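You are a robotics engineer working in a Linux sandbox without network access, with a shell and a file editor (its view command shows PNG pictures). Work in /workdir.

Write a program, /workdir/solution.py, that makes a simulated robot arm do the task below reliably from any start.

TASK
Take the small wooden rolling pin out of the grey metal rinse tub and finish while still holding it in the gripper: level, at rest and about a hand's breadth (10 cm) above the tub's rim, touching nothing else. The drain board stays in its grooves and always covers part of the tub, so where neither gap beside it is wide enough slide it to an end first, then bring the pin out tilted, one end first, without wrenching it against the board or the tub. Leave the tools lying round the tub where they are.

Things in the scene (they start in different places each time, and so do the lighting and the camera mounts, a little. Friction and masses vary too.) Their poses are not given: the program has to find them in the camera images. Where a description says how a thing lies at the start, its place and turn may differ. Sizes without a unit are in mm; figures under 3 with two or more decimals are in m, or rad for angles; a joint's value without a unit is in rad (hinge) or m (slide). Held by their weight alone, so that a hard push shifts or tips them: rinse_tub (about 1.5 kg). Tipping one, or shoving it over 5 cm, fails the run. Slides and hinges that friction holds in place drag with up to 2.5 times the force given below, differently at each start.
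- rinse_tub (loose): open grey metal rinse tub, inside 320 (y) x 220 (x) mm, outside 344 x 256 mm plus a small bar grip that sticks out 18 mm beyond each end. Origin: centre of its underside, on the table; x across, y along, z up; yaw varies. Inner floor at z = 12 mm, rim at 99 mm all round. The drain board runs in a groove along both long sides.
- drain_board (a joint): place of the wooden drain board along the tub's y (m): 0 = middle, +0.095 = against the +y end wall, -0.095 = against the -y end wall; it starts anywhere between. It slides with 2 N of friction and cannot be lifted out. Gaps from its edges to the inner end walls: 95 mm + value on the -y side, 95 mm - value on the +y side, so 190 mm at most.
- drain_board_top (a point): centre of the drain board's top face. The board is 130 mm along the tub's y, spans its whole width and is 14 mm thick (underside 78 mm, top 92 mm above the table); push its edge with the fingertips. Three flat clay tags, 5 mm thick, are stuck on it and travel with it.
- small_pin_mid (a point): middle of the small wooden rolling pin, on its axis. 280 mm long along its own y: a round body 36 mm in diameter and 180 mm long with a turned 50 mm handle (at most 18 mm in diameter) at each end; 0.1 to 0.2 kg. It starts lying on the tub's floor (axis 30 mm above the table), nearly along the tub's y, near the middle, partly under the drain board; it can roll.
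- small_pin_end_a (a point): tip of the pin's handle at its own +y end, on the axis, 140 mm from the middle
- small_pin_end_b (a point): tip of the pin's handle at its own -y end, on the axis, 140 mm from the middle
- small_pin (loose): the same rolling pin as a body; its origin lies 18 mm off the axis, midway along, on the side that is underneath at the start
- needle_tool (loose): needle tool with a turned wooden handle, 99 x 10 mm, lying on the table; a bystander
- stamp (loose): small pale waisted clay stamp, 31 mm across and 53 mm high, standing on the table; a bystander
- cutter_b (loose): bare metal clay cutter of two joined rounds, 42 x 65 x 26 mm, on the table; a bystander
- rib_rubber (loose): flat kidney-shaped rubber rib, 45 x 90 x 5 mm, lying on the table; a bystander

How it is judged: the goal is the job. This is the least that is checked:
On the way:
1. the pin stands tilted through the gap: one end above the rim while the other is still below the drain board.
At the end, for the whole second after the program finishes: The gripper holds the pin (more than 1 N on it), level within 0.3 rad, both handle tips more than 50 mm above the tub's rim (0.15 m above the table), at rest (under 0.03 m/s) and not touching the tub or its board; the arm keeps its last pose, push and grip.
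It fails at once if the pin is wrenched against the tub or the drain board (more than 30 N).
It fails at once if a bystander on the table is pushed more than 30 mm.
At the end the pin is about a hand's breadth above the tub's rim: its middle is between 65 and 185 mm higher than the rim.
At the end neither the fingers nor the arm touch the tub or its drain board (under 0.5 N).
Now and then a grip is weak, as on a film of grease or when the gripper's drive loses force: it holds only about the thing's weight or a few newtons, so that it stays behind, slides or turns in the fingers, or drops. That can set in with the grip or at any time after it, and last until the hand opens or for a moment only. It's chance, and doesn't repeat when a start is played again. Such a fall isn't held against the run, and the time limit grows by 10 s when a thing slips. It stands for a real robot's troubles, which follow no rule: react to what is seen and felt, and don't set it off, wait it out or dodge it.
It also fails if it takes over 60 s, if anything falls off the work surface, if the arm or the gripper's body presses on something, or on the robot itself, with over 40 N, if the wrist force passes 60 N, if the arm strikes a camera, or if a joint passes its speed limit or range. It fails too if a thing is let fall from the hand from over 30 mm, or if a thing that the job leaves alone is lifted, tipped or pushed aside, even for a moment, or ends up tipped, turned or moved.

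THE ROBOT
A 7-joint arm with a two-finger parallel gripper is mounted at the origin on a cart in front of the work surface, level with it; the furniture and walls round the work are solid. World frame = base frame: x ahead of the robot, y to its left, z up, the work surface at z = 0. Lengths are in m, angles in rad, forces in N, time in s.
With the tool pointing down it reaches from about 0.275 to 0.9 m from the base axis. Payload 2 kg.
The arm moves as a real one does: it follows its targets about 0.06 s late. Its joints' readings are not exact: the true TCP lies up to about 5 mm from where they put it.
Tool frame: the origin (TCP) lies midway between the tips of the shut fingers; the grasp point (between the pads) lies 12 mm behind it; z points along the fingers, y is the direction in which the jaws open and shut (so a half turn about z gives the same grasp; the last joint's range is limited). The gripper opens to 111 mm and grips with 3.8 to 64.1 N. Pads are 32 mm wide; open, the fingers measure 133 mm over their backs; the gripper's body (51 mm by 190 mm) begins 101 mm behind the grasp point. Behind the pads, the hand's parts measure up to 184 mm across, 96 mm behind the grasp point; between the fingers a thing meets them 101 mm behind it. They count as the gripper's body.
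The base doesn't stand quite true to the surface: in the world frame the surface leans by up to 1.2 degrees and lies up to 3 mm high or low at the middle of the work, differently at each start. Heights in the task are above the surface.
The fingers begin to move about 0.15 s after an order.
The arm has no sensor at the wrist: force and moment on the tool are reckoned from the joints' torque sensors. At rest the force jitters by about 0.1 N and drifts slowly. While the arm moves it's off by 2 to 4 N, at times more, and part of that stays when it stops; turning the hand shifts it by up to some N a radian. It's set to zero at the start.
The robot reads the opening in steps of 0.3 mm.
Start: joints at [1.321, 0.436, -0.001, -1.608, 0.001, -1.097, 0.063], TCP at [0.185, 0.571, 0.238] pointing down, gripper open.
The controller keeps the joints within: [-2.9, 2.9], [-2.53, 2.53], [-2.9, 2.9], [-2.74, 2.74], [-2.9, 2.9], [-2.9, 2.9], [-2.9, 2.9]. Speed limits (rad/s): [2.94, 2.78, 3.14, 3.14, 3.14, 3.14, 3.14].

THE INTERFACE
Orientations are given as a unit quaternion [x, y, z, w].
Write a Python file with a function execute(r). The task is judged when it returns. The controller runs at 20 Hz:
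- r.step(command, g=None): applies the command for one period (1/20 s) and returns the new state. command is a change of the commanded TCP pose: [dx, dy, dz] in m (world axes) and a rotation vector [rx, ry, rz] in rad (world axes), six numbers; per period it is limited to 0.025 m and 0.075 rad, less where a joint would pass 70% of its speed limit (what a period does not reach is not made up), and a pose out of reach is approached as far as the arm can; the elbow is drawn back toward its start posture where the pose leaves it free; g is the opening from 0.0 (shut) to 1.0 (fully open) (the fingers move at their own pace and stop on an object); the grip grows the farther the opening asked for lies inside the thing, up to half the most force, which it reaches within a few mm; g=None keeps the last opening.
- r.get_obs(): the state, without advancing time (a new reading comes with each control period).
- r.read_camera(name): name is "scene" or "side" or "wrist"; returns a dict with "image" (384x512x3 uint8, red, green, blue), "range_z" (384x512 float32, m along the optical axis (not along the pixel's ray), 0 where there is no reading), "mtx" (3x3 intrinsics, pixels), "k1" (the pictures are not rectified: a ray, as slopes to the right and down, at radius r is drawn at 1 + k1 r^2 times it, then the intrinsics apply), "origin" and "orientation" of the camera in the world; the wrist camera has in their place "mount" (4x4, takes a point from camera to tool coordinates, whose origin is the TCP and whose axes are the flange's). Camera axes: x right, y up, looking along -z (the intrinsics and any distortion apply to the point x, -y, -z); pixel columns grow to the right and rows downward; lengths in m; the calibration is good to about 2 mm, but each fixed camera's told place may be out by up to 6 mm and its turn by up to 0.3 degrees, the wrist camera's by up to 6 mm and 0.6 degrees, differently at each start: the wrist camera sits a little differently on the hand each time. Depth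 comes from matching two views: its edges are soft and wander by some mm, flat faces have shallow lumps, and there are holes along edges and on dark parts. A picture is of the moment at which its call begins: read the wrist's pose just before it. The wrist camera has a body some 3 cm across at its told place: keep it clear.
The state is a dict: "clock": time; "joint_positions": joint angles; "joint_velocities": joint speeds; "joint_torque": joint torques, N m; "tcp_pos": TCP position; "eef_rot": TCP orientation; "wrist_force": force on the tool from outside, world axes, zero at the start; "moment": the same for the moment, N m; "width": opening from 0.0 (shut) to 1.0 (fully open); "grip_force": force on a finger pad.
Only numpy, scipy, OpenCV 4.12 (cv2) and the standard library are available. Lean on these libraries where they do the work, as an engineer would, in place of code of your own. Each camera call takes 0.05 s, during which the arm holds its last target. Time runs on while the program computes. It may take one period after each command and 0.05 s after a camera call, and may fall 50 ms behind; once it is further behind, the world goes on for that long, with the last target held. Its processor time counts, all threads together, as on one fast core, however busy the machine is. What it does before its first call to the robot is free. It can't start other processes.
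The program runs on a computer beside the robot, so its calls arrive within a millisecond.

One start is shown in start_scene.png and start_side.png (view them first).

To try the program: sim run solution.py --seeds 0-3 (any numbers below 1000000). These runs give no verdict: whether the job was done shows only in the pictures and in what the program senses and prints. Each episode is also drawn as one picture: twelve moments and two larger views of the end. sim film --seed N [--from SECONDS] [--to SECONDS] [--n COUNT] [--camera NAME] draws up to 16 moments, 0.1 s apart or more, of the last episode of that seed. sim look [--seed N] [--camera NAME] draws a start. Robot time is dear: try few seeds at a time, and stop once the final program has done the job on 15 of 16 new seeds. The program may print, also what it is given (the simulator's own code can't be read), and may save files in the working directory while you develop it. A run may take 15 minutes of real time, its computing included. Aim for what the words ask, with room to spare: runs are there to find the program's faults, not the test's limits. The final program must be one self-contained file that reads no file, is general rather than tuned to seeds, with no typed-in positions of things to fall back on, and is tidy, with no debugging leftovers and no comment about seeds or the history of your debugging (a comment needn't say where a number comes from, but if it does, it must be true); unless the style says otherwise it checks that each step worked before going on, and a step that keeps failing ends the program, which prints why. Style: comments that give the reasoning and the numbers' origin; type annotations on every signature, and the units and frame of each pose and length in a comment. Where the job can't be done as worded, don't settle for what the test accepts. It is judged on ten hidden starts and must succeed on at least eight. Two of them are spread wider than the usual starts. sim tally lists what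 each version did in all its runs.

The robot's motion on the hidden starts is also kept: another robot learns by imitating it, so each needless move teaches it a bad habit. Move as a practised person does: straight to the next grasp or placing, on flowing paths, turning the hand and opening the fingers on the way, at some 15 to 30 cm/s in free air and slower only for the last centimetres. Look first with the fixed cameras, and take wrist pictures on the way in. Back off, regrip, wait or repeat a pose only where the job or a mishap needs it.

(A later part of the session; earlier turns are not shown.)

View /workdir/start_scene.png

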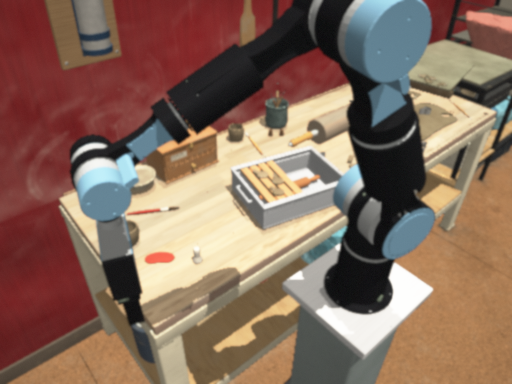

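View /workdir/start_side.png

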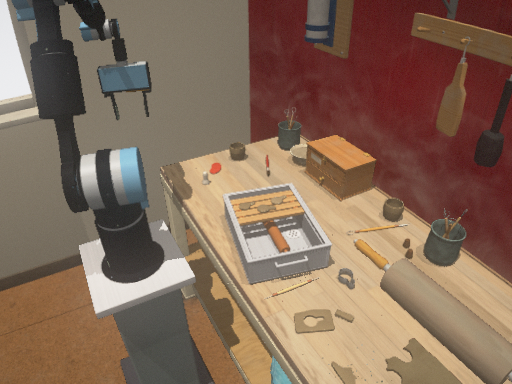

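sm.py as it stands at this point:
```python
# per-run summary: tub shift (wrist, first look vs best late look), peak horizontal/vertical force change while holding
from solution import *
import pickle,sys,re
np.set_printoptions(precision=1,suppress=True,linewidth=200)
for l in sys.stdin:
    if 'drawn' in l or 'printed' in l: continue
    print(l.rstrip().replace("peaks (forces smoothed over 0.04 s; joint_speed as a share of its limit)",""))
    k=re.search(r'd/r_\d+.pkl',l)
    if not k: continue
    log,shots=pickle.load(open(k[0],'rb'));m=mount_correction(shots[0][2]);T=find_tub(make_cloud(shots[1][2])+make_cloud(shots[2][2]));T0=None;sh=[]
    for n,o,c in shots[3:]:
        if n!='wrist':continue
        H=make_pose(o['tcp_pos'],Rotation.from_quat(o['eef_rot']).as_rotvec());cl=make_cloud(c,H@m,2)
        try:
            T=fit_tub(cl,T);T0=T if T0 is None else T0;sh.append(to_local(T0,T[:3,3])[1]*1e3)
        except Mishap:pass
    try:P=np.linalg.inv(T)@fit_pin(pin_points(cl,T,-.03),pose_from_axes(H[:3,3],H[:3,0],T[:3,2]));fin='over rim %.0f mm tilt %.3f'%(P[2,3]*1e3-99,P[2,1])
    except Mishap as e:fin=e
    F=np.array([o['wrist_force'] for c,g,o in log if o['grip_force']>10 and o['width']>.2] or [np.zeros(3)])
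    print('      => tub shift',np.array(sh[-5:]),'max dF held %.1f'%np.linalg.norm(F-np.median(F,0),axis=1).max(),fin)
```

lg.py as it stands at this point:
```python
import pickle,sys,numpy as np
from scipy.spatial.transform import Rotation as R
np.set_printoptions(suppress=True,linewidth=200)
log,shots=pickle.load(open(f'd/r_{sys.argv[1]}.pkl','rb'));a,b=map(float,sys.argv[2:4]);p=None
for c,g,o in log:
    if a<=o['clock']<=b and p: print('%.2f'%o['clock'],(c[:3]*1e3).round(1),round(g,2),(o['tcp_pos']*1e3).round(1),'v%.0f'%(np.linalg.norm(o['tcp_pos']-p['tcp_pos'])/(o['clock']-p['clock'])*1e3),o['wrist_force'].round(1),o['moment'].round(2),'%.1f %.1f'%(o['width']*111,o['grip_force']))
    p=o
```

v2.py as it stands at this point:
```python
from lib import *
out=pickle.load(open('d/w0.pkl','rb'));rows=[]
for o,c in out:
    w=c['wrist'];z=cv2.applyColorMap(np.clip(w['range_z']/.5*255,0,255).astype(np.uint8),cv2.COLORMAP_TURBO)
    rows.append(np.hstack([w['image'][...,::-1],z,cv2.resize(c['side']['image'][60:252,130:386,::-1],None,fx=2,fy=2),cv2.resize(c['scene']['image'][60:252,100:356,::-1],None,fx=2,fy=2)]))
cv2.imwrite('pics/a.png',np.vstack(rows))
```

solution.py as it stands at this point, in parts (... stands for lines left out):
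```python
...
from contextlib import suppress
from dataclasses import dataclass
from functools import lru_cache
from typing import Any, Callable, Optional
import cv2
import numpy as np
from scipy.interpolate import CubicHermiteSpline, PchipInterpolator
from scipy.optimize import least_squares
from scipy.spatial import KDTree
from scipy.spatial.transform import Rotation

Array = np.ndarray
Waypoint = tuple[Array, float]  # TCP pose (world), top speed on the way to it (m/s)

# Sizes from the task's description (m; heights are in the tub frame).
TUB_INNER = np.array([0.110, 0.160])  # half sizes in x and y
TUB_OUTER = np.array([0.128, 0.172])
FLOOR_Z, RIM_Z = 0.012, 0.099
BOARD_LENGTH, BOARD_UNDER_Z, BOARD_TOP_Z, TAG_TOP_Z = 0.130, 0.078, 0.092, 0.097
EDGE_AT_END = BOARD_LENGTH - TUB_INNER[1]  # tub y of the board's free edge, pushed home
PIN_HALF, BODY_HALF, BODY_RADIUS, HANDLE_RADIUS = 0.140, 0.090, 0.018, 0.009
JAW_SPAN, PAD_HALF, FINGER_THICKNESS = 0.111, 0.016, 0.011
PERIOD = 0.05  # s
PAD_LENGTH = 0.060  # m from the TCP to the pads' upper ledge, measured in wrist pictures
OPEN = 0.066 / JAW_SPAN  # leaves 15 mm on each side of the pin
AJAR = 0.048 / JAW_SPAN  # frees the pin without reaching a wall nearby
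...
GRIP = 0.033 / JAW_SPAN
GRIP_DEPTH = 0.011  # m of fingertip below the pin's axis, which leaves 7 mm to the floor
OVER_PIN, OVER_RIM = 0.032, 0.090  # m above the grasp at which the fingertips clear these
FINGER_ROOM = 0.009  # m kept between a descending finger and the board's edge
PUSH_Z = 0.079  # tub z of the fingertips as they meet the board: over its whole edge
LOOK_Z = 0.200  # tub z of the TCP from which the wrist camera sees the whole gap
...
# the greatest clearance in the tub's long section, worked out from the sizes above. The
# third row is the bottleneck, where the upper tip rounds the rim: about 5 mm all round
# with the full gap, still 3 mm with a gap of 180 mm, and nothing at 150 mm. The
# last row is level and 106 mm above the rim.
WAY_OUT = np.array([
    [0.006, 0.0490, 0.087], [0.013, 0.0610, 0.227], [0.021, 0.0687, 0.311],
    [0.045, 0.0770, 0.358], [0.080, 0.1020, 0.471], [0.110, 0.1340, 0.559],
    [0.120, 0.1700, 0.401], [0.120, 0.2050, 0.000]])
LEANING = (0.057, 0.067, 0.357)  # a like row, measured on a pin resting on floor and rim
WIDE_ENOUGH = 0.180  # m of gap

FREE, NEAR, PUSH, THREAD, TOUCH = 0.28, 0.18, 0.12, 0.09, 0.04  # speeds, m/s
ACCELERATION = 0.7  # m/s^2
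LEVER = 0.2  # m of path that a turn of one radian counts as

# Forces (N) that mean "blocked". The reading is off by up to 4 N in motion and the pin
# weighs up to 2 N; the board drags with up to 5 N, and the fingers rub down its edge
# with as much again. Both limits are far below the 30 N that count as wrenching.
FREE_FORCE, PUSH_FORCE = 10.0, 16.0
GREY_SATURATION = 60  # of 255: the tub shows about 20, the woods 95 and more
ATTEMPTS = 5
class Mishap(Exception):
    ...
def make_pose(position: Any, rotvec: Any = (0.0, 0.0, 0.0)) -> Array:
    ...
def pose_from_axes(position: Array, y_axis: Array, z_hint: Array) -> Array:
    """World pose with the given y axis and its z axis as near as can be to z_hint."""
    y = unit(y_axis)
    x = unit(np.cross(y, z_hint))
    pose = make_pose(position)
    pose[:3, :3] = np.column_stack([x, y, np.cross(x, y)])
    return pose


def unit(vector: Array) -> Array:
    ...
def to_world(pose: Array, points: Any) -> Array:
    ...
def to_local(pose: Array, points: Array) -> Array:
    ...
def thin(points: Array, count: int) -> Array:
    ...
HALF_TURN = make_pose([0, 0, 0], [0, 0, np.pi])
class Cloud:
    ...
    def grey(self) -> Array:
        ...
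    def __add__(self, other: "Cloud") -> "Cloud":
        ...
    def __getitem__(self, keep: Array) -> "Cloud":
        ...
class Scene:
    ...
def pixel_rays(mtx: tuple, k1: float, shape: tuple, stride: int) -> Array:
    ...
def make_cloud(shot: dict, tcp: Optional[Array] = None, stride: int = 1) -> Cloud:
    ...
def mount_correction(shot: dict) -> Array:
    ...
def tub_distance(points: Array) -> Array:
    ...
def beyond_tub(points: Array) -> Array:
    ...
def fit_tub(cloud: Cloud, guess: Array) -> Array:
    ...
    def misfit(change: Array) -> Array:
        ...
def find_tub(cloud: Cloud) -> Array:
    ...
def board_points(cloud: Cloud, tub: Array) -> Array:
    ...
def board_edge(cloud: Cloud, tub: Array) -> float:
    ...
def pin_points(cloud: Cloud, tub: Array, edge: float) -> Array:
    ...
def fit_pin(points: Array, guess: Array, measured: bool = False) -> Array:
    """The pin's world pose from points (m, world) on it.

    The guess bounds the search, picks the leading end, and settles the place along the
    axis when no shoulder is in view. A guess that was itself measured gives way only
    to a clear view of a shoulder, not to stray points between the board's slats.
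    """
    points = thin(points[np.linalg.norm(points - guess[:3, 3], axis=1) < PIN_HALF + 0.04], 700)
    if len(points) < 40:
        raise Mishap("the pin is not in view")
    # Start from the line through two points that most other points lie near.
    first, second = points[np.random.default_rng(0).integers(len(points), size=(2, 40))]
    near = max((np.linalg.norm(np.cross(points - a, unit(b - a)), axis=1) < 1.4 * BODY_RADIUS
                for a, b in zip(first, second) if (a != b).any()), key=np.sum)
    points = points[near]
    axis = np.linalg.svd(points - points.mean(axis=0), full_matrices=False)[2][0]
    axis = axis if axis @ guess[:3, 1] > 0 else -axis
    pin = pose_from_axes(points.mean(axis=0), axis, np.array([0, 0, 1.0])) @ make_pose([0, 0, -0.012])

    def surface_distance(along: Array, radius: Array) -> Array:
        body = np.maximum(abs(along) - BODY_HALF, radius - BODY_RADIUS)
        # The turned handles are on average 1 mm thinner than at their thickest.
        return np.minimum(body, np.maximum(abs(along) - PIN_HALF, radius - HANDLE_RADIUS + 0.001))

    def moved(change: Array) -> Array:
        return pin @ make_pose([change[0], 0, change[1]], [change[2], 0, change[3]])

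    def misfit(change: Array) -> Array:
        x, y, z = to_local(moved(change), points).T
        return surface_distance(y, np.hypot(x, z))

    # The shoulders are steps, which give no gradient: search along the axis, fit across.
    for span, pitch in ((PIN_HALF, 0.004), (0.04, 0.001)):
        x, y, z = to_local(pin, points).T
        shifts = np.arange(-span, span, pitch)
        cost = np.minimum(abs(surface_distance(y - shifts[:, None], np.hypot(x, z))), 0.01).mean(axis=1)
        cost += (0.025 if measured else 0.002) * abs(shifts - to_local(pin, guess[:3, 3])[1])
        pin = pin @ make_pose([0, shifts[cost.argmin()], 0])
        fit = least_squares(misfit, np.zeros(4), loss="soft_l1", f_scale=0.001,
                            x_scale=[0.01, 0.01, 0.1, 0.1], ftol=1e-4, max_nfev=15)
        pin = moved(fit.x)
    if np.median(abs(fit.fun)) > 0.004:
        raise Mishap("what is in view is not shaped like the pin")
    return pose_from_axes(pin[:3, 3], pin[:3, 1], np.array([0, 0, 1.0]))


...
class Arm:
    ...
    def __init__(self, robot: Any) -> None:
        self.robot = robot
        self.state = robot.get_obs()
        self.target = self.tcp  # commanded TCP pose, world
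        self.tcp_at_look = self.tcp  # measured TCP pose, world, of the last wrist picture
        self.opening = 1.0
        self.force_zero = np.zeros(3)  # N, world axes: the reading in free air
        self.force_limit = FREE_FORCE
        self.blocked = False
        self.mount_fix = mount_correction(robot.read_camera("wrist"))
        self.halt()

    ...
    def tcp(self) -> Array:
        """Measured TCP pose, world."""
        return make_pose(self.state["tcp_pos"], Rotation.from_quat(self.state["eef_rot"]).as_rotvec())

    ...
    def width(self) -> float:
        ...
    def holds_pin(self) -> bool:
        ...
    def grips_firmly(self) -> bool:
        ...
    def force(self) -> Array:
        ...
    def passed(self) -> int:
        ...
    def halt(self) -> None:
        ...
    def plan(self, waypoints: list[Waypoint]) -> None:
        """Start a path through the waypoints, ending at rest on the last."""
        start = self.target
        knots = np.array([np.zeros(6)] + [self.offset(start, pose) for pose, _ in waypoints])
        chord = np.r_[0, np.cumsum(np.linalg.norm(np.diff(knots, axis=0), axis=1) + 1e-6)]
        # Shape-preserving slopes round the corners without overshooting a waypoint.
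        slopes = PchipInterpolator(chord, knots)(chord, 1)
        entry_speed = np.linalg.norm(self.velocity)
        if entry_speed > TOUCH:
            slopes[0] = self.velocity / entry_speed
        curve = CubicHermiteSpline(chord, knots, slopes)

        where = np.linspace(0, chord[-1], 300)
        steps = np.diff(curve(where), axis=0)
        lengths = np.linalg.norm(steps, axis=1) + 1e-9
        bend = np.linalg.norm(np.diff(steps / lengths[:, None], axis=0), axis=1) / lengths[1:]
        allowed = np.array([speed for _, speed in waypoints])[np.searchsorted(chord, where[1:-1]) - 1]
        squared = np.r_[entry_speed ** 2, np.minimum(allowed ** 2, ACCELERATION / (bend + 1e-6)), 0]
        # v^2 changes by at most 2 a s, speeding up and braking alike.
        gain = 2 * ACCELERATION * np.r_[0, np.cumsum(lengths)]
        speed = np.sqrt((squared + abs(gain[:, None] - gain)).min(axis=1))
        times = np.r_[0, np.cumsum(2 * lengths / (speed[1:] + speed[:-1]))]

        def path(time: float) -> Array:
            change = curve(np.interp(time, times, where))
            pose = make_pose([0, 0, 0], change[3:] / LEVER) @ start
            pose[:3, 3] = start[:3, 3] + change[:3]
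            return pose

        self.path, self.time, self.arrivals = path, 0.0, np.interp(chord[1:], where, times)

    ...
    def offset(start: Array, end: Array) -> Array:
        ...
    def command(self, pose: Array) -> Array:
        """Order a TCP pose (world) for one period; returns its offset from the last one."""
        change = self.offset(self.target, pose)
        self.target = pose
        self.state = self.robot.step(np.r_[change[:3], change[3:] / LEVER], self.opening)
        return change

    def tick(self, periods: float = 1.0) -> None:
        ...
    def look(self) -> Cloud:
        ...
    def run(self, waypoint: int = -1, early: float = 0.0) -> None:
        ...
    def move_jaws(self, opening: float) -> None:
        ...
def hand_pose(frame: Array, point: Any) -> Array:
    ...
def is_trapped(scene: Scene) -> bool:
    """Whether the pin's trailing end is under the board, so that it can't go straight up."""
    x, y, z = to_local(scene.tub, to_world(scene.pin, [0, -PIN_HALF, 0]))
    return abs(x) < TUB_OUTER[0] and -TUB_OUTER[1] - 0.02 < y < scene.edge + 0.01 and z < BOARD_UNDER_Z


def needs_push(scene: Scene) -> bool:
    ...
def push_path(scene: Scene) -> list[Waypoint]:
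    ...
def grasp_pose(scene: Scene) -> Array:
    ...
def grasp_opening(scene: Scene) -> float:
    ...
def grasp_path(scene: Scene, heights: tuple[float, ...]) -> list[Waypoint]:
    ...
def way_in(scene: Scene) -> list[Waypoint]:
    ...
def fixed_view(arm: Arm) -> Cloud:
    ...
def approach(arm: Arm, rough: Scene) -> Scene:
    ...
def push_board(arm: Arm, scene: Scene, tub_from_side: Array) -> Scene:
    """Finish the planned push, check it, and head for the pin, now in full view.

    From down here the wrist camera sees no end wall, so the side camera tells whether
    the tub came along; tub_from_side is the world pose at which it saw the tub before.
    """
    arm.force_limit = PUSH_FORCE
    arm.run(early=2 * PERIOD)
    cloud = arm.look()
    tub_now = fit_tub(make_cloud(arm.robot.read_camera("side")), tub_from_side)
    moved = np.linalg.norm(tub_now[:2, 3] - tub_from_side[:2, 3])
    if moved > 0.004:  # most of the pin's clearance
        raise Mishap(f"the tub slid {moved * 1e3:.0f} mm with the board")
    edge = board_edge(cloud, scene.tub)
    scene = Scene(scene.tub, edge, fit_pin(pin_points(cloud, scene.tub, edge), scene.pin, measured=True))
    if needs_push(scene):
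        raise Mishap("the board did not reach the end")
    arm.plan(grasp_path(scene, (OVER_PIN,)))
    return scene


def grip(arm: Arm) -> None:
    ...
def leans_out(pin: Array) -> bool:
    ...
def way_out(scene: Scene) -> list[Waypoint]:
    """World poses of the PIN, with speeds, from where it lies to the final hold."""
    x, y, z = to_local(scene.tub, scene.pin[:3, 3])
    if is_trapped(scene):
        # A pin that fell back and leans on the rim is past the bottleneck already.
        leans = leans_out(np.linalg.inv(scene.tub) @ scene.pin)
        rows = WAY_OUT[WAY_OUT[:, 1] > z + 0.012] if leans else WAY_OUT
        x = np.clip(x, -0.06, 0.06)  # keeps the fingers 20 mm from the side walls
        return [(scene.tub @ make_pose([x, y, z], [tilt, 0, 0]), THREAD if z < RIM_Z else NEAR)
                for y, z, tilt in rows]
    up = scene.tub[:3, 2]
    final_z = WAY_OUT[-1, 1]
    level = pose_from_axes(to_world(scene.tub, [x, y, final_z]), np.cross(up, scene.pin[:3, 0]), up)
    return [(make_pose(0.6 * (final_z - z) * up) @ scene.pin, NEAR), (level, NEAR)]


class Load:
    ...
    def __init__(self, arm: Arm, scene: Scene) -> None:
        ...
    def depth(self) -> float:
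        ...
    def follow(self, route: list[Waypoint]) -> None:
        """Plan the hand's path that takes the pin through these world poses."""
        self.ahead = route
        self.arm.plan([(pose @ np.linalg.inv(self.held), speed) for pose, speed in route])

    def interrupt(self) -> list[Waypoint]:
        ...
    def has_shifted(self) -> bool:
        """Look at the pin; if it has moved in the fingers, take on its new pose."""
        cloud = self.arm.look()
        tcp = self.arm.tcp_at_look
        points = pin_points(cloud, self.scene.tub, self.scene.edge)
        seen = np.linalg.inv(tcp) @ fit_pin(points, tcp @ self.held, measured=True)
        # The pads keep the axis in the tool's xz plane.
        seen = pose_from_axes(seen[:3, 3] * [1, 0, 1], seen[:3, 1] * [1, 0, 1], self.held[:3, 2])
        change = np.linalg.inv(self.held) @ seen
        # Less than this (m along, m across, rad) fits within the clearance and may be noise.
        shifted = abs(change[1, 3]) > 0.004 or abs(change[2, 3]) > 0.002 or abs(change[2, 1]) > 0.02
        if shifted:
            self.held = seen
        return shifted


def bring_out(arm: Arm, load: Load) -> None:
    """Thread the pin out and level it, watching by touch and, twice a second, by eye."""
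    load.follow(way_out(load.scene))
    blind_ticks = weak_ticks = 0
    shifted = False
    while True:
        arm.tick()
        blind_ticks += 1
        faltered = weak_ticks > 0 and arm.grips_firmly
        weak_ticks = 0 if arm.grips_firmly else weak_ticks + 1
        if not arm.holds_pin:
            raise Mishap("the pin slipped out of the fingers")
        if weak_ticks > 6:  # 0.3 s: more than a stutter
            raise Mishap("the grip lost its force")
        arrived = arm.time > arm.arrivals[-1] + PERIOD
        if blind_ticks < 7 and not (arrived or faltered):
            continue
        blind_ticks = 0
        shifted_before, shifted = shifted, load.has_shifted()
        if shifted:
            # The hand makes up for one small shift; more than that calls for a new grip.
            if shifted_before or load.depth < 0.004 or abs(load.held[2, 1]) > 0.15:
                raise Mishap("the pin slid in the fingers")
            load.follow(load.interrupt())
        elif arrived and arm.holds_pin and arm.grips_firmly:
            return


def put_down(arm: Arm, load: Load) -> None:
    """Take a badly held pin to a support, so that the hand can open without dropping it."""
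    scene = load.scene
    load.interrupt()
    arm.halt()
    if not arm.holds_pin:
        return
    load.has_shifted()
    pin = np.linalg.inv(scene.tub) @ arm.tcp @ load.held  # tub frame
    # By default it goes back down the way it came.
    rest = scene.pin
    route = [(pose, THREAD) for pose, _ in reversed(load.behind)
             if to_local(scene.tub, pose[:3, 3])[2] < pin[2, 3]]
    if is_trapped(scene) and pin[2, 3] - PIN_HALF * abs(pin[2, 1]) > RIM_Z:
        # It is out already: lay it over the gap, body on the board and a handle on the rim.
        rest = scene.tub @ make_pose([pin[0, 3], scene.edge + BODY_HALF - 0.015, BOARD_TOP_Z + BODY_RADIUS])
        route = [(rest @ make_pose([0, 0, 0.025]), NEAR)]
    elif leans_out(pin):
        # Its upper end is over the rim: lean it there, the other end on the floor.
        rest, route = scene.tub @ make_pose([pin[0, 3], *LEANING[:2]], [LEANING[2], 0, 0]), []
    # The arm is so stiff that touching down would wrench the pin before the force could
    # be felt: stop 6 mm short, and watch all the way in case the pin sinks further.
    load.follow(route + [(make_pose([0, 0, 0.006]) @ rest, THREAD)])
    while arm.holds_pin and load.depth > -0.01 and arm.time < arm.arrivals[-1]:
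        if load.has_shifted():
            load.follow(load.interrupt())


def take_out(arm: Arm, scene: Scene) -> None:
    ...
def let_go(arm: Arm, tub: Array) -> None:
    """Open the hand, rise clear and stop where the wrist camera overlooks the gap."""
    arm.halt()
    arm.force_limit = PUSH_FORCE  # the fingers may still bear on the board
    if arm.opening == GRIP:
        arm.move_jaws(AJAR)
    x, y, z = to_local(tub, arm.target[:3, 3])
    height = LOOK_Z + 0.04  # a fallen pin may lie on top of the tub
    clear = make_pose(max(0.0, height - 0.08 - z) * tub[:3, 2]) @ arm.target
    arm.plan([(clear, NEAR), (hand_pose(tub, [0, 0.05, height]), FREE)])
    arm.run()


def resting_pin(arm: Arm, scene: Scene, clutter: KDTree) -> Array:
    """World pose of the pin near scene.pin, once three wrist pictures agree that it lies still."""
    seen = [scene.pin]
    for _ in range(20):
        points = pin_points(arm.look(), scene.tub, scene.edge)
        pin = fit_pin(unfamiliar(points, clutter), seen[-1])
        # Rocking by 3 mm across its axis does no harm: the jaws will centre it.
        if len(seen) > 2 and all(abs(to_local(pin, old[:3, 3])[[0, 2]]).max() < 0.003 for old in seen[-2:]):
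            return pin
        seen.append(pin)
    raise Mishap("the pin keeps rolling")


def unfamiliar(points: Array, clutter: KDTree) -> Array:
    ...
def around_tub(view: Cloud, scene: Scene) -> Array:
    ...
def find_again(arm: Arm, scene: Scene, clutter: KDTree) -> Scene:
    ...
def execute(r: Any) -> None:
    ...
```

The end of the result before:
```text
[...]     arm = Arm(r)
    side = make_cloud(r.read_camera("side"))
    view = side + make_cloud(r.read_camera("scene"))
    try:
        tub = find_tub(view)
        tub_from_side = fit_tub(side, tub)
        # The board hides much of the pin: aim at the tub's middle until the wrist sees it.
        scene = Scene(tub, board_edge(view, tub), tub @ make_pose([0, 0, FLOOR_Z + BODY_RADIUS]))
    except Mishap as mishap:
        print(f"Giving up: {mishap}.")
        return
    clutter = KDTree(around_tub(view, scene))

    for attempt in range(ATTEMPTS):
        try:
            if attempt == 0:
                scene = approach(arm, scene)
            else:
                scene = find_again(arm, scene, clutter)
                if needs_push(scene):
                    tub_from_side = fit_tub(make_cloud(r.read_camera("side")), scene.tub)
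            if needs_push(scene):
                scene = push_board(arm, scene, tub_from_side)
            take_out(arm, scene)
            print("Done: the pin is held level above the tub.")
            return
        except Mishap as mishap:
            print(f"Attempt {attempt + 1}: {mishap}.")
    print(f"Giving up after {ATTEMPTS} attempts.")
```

```bash
cd /workdir; cat > ed.py <<'E'
s=open('solution.py').read()
def rep(a,b,n=1):
    global s
    assert s.count(a)==n,(a,s.count(a))
    s=s.replace(a,b)
rep("# TCP pose (world), top speed","# world pose (of TCP or pin), top speed")
rep("# a like row, measured on a pin resting on floor and rim","# y, z, tilt: measured on a pin resting on floor and rim")
rep('''        self.blocked = False
''','''        self.blocked = False
        self.speed = 0.0  # measured over the last period: m/s, turning counted by LEVER
''')
rep('''        self.target = pose
        self.state = self.robot.step(np.r_[change[:3], change[3:] / LEVER], self.opening)
''','''        self.target = pose
        before, then = self.tcp, self.state["clock"]
        self.state = self.robot.step(np.r_[change[:3], change[3:] / LEVER], self.opening)
        self.speed = np.linalg.norm(self.offset(before, self.tcp)) / (self.state["clock"] - then)
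''')
rep('''        arrived = arm.time > arm.arrivals[-1] + PERIOD
''','''        arrived = arm.time > arm.arrivals[-1] + 0.1  # s: the arm follows its target late
''')
rep('''        elif arrived and arm.holds_pin and arm.grips_firmly:''','''        elif arrived and arm.speed < AT_REST and arm.holds_pin and arm.grips_firmly:''')
rep('''ACCELERATION = 0.7''','''AT_REST = 0.015  # m/s: half of what the task allows
ACCELERATION = 0.7''')
rep('''    [0.120, 0.1700, 0.401], [0.120, 0.2050, 0.000]])''','''    [0.120, 0.1700, 0.401], [0.120, 0.1990, 0.060], [0.120, 0.2050, 0.000]])''')
rep('''        return [(scene.tub @ make_pose([x, y, z], [tilt, 0, 0]), THREAD if z < RIM_Z else NEAR)
                for y, z, tilt in rows]''','''        # Slow inside the tub, and slow again into the level pose so that the arm doesn't sway.
        return [(scene.tub @ make_pose([x, y, z], [tilt, 0, 0]),
                 NEAR if z > RIM_Z and tilt > 0 else THREAD) for y, z, tilt in rows]''')
rep('''    up = scene.tub[:3, 2]
''','''    up = scene.tub[:3, 2]  # nothing covers it: straight up, levelling it once it is clear
''')
rep('''        self.arm.plan([(pose @ np.linalg.inv(self.held), speed) for pose, speed in route])''','''        # Make up for at most 0.4 rad of turn in the fingers: the hand mustn't chase a
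        # freely swinging pin.
        along, _, slope = self.held[:3, 1]
        turn = np.arcsin(np.clip(slope, -np.sin(0.4), np.sin(0.4)))
        axis = np.array([np.copysign(np.cos(turn), along), 0, np.sin(turn)])
        hand = np.linalg.inv(pose_from_axes(self.held[:3, 3], axis, np.array([0, 0, -1.0])))
        self.arm.plan([(pose @ hand, speed) for pose, speed in route])''')
rep('''        seen = np.linalg.inv(tcp) @ fit_pin(points, tcp @ self.held, measured=True)
''','''        try:
            seen = np.linalg.inv(tcp) @ fit_pin(points, tcp @ self.held, measured=True)
        except Mishap:
            return False  # a poor picture is no reason to let go; the jaws tell if it is gone
''')
rep('''    """World pose with the given y axis and its z axis as near as can be to z_hint."""''','''    """Pose at a position (m) with the given y axis, and z as near as can be to z_hint."""''')
rep('''        return make_pose(self.state["tcp_pos"], Rotation.from_quat(self.state["eef_rot"]).as_rotvec())''','''        turn = Rotation.from_quat(self.state["eef_rot"]).as_rotvec()
        return make_pose(self.state["tcp_pos"], turn)''')
rep('''        allowed = np.array([speed for _, speed in waypoints])[np.searchsorted(chord, where[1:-1]) - 1]''','''        leg = np.searchsorted(chord, where[1:-1]) - 1
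        allowed = np.array([speed for _, speed in waypoints])[leg]''')
rep('''    return abs(x) < TUB_OUTER[0] and -TUB_OUTER[1] - 0.02 < y < scene.edge + 0.01 and z < BOARD_UNDER_Z''','''    covered = abs(x) < TUB_OUTER[0] and -TUB_OUTER[1] - 0.02 < y < scene.edge + 0.01
    return covered and z < BOARD_UNDER_Z''')
rep('''    scene = Scene(scene.tub, edge, fit_pin(pin_points(cloud, scene.tub, edge), scene.pin, measured=True))''','''    pin = fit_pin(pin_points(cloud, scene.tub, edge), scene.pin, measured=True)
    scene = Scene(scene.tub, edge, pin)''')
rep('''        rest = scene.tub @ make_pose([pin[0, 3], scene.edge + BODY_HALF - 0.015, BOARD_TOP_Z + BODY_RADIUS])''','''        y = scene.edge + BODY_HALF - 0.015  # 15 mm of the body on the board
        rest = scene.tub @ make_pose([pin[0, 3], y, BOARD_TOP_Z + BODY_RADIUS])''')
rep('''        if len(seen) > 2 and all(abs(to_local(pin, old[:3, 3])[[0, 2]]).max() < 0.003 for old in seen[-2:]):''','''        drift = to_local(pin, np.array(seen[-2:])[:, :3, 3])[:, [0, 2]]
        if len(seen) > 2 and abs(drift).max() < 0.003:''')
rep('''    pin = pose_from_axes(points.mean(axis=0), axis, np.array([0, 0, 1.0])) @ make_pose([0, 0, -0.012])''','''    pin = pose_from_axes(points.mean(axis=0), axis, np.array([0, 0, 1.0]))
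    pin = pin @ make_pose([0, 0, -BODY_RADIUS * 2 / 3])  # only its upper side is seen''')
rep('''        cost = np.minimum(abs(surface_distance(y - shifts[:, None], np.hypot(x, z))), 0.01).mean(axis=1)''','''        distance = abs(surface_distance(y - shifts[:, None], np.hypot(x, z)))
        cost = np.minimum(distance, 0.01).mean(axis=1)''')
rep('''    x, y, z = to_local(tub, arm.target[:3, 3])
    height = LOOK_Z + 0.04  # a fallen''','''    z = to_local(tub, arm.target[:3, 3])[2]
    height = LOOK_Z + 0.04  # tub z, m: a fallen''')
rep("only a","only a",s.count("only a"))
open('solution.py','w').write(s)
E
python3 ed.py; cat solution.py wrap.txt > dev.py; sim run dev.py --seeds 2000-2007 | python3 sm.py | grep -v ' tub \['; python3 - <<'E'
import glob,os,subprocess
for f in sorted(glob.glob('d/r_*.pkl'),key=os.path.getmtime)[-8:]:
    print(subprocess.getoutput(f"python3 lg.py {f[4:-4]} 0 60 | grep -o ' v[0-9]*' | tail -12| tr -d '\\nv'"))
E
```

```text
seed 2000: ran (10.6 s, 0.1 s of it while the program computed)
  : {'wrist_N': 7.93, 'joint_speed': 0.42}
    Done: the pin is held level above the tub.
      END t=9.30 [ 0.5032 -0.1367  0.1949] w 0.0351 gf 32.0 d/r_368554.pkl
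      => tub shift [ 0.5  0.3 -0.5 -0.6 -0.5] max dF held 3.1 over rim 106 mm tilt -0.006
seed 2001: ran (10.32 s, 0.07 s of it while the program computed)
  : {'wrist_N': 4.93, 'joint_speed': 0.64}
    Done: the pin is held level above the tub.
      END t=9.03 [0.433  0.0078 0.1882] w 0.0351 gf 32.0 d/r_383589.pkl
      => tub shift [-1.5 -2.  -0.1 -0.5 -0.6] max dF held 4.0 over rim 106 mm tilt 0.003
seed 2002: ran (10.52 s, 0.07 s of it while the program computed)
  : {'wrist_N': 6.84, 'joint_speed': 0.32}
    Done: the pin is held level above the tub.
      END t=9.22 [ 0.4694 -0.1082  0.1929] w 0.0351 gf 32.0 d/r_380249.pkl
      => tub shift [-0.3  0.  -0.7 -0.5 -0.5] max dF held 2.8 over rim 106 mm tilt -0.007
seed 2003: ran (8.62 s, 0.12 s of it while the program computed)
  : {'wrist_N': 3.1, 'joint_speed': 0.46}
    Done: the pin is held level above the tub.
      END t=7.33 [0.4507 0.0137 0.1888] w 0.0351 gf 32.0 d/r_389238.pkl
      => tub shift [0.  2.3 2.1 1.4 1.3] max dF held 3.4 over rim 108 mm tilt -0.002
seed 2004: ran (10.92 s, 0.07 s of it while the program computed)
  : {'wrist_N': 7.67, 'joint_speed': 0.47}
    Done: the pin is held level above the tub.
      END t=9.62 [ 0.5167 -0.152   0.193 ] w 0.0351 gf 32.0 d/r_388288.pkl
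      => tub shift [ 0.5  0.5 -0.2 -0.3 -0.2] max dF held 3.0 over rim 106 mm tilt -0.002
seed 2005: ran (9.25 s, 0.1 s of it while the program computed)
  : {'wrist_N': 3.03, 'joint_speed': 0.39}
    Done: the pin is held level above the tub.
      END t=7.95 [0.4277 0.1279 0.1917] w 0.0351 gf 32.0 d/r_400931.pkl
      => tub shift [0.2 1.5 2.6 2.5 2.4] max dF held 3.7 over rim 107 mm tilt -0.004
seed 2006: ran (10.39 s, 0.09 s of it while the program computed)
  : {'wrist_N': 6.63, 'joint_speed': 0.37}
    Done: the pin is held level above the tub.
      END t=9.09 [0.5863 0.098  0.1896] w 0.0351 gf 32.0 d/r_381773.pkl
      => tub shift [-2.3  0.1 -0.   0.2  0.3] max dF held 3.6 over rim 106 mm tilt -0.001
seed 2007: ran (10.46 s, 0.11 s of it while the program computed)
  : {'wrist_N': 4.82, 'joint_speed': 0.43}
    Done: the pin is held level above the tub.
      END t=9.16 [0.5359 0.0257 0.1905] w 0.0351 gf 32.0 d/r_404829.pkl
      => tub shift [-1.6 -0.3 -0.7 -0.3 -0.5] max dF held 3.7 over rim 106 mm tilt 0.000
8 run
 59 56 68 55 34 25 12 10 29 27 23 11
 68 47 31 20 7 20 29 27 17 4 7 7
 68 46 30 22 11 20 31 32 19 5 8 7
 83 62 62 45 39 35 20 9 28 23 23 8
 62 42 37 23 11 28 32 26 19 5 9 7
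 53 55 44 30 35 16 17 33 33 17 12 4
 51 31 27 15 12 25 29 24 15 3 7 7
 66 49 36 25 14 14 29 30 19 3 6 6
```

```bash
cd /workdir; sim run solution.py --seeds 2008-2015 | tee last.txt | grep -v printed; python3 - <<'E'
import re,cv2,numpy as np
ims=[cv2.resize(cv2.imread(f)[675:],None,fx=.7,fy=.7) for f in re.findall(r'/workdir/pics/\S+png',open('last.txt').read())]
ims+=[ims[0]*0]*(len(ims)%2)
cv2.imwrite('pics/a.png',np.vstack([np.hstack(ims[i:i+2]) for i in range(0,len(ims),2)]))
E
sim tally | tail -30
```

View /workdir/pics/a.png

```text
seed 2008: ran (9.94 s, 0.09 s of it while the program computed)
  peaks (forces smoothed over 0.04 s; joint_speed as a share of its limit): {'wrist_N': 4.48, 'joint_speed': 0.61}
    Done: the pin is held level above the tub.
seed 2009: ran (9.68 s, 0.13 s of it while the program computed)
  peaks (forces smoothed over 0.04 s; joint_speed as a share of its limit): {'wrist_N': 6.89, 'joint_speed': 0.57}
    Done: the pin is held level above the tub.
seed 2010: ran (10.09 s, 0.14 s of it while the program computed)
  peaks (forces smoothed over 0.04 s; joint_speed as a share of its limit): {'wrist_N': 11.03, 'joint_speed': 0.43}
    Done: the pin is held level above the tub.
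seed 2011: ran (10.67 s, 0.12 s of it while the program computed)
  peaks (forces smoothed over 0.04 s; joint_speed as a share of its limit): {'wrist_N': 4.64, 'joint_speed': 0.37}
    Done: the pin is held level above the tub.
seed 2012: ran (9.97 s, 0.07 s of it while the program computed)
  peaks (forces smoothed over 0.04 s; joint_speed as a share of its limit): {'wrist_N': 7.49, 'joint_speed': 0.37}
    Done: the pin is held level above the tub.
seed 2013: ran (12.27 s, 0.17 s of it while the program computed)
  peaks (forces smoothed over 0.04 s; joint_speed as a share of its limit): {'wrist_N': 4.78, 'joint_speed': 0.37}
    Attempt 1: too little of the tub is in view.
    Done: the pin is held level above the tub.
seed 2014: ran (10.42 s, 0.12 s of it while the program computed)
  peaks (forces smoothed over 0.04 s; joint_speed as a share of its limit): {'wrist_N': 7.78, 'joint_speed': 0.36}
    Done: the pin is held level above the tub.
seed 2015: ran (10.01 s, 0.16 s of it while the program computed)
  peaks (forces smoothed over 0.04 s; joint_speed as a share of its limit): {'wrist_N': 5.33, 'joint_speed': 0.4}
    Done: the pin is held level above the tub.
seed 2008 drawn, picture: /workdir/pics/film_72_2008.png
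seed 2009 drawn, picture: /workdir/pics/film_72_2009.png
seed 2010 drawn, picture: /workdir/pics/film_72_2010.png
seed 2011 drawn, picture: /workdir/pics/film_72_2011.png
seed 2012 drawn, picture: /workdir/pics/film_72_2012.png
seed 2013 drawn, picture: /workdir/pics/film_72_2013.png
seed 2014 drawn, picture: /workdir/pics/film_72_2014.png
seed 2015 drawn, picture: /workdir/pics/film_72_2015.png
8 run
version 1, dump.py: 8 runs, on seeds 0-7; peak wrist force 0 N, highest fall 0 mm, largest shift of a thing to be left alone 0 mm
version 2, dump2.py: 1 runs, on seeds 0; peak wrist force 1 N, highest fall 0 mm, largest shift of a thing to be left alone 0 mm
version 3, dev.py: 4 runs, on seeds 0-3; peak wrist force 8 N, highest fall 0 mm, largest shift of a thing to be left alone 0 mm
version 4, dev.py: 8 runs, on seeds 1,4-10; peak wrist force 8 N, highest fall 0 mm, largest shift of a thing to be left alone 0 mm
version 5, devf.py: 8 runs, on seeds 0-7; peak wrist force 50 N, highest fall 55 mm, largest shift of a thing to be left alone 0 mm
version 6, devf.py: 4 runs, on seeds 0-2,5; peak wrist force 14 N, highest fall 21 mm, largest shift of a thing to be left alone 0 mm
version 7, dev.py: 8 runs, on seeds 11-18; peak wrist force 8 N, highest fall 0 mm, largest shift of a thing to be left alone 0 mm
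version 8, devg.py: 1 runs, on seeds 0; peak wrist force 6 N, highest fall 0 mm, largest shift of a thing to be left alone 0 mm
version 9, devf.py: 5 runs, on seeds 0-3,6; peak wrist force 8 N, highest fall 3 mm, largest shift of a thing to be left alone 0 mm
version 10, dev.py: 9 runs, on seeds 106,110-111,117,123,128,135,139-140; peak wrist force 9 N, highest fall 0 mm, largest shift of a thing to be left alone 0 mm
version 11, dev.py: 8 runs, on seeds 2000-2007; peak wrist force 8 N, highest fall 0 mm, largest shift of a thing to be left alone 0 mm
version 12, solution.py as it stands: 8 runs, on seeds 2008-2015; peak wrist force 11 N, highest fall 0 mm, largest shift of a thing to be left alone 0 mm
```

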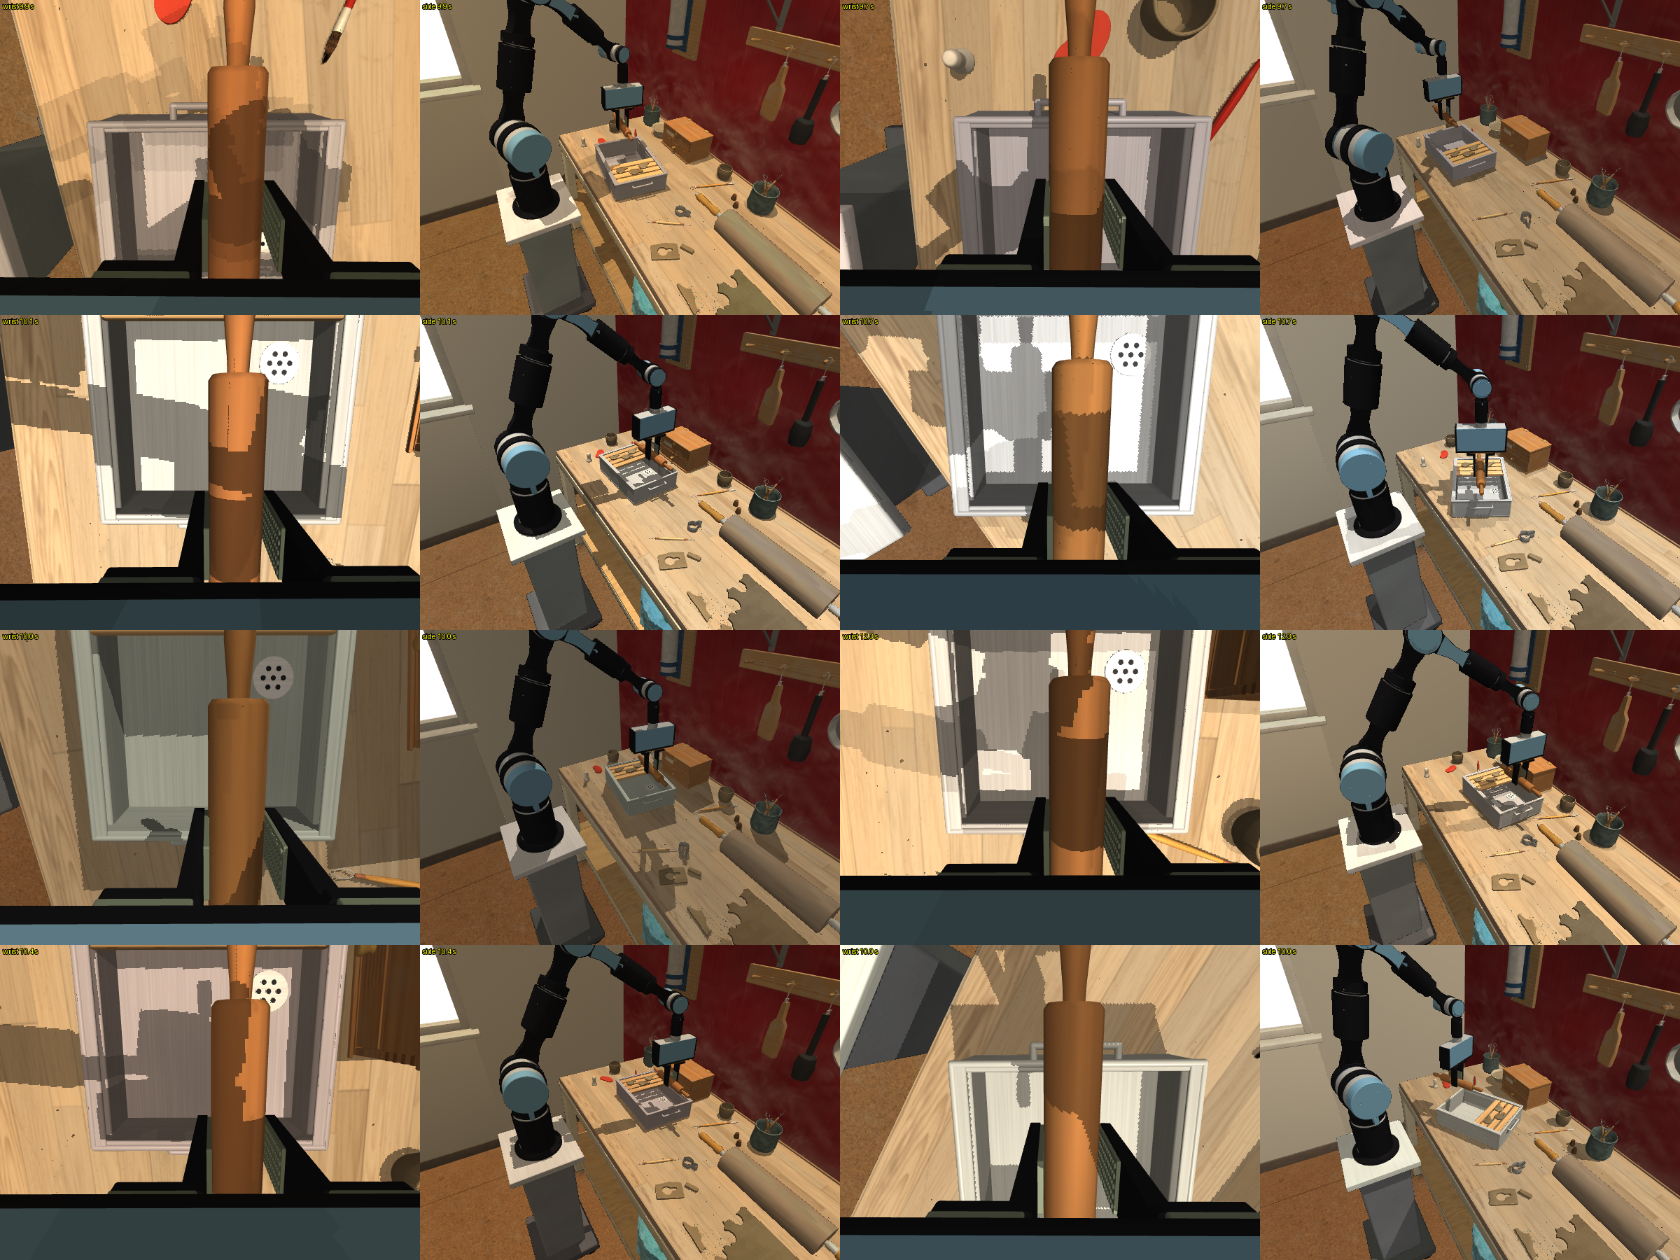

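```bash
cd /workdir; mkdir -p dev_scratch; mv d clr.py opt*.py dump*.py dev*.py ed.py lg.py lib.py sm.py t[0-9].py v[0-9].py wrap.txt fault.txt last.txt dev_scratch/; python3 -c "import solution"; rm -rf __pycache__; grep -nE "seed|pickle|open\(" solution.py; ls; sim tally | tail -1
```

```text
dev_scratch
pics
solution.py
start_scene.png
start_side.png
version 12, solution.py as it stands: 8 runs, on seeds 2008-2015; peak wrist force 11 N, highest fall 0 mm, largest shift of a thing to be left alone 0 mm
```

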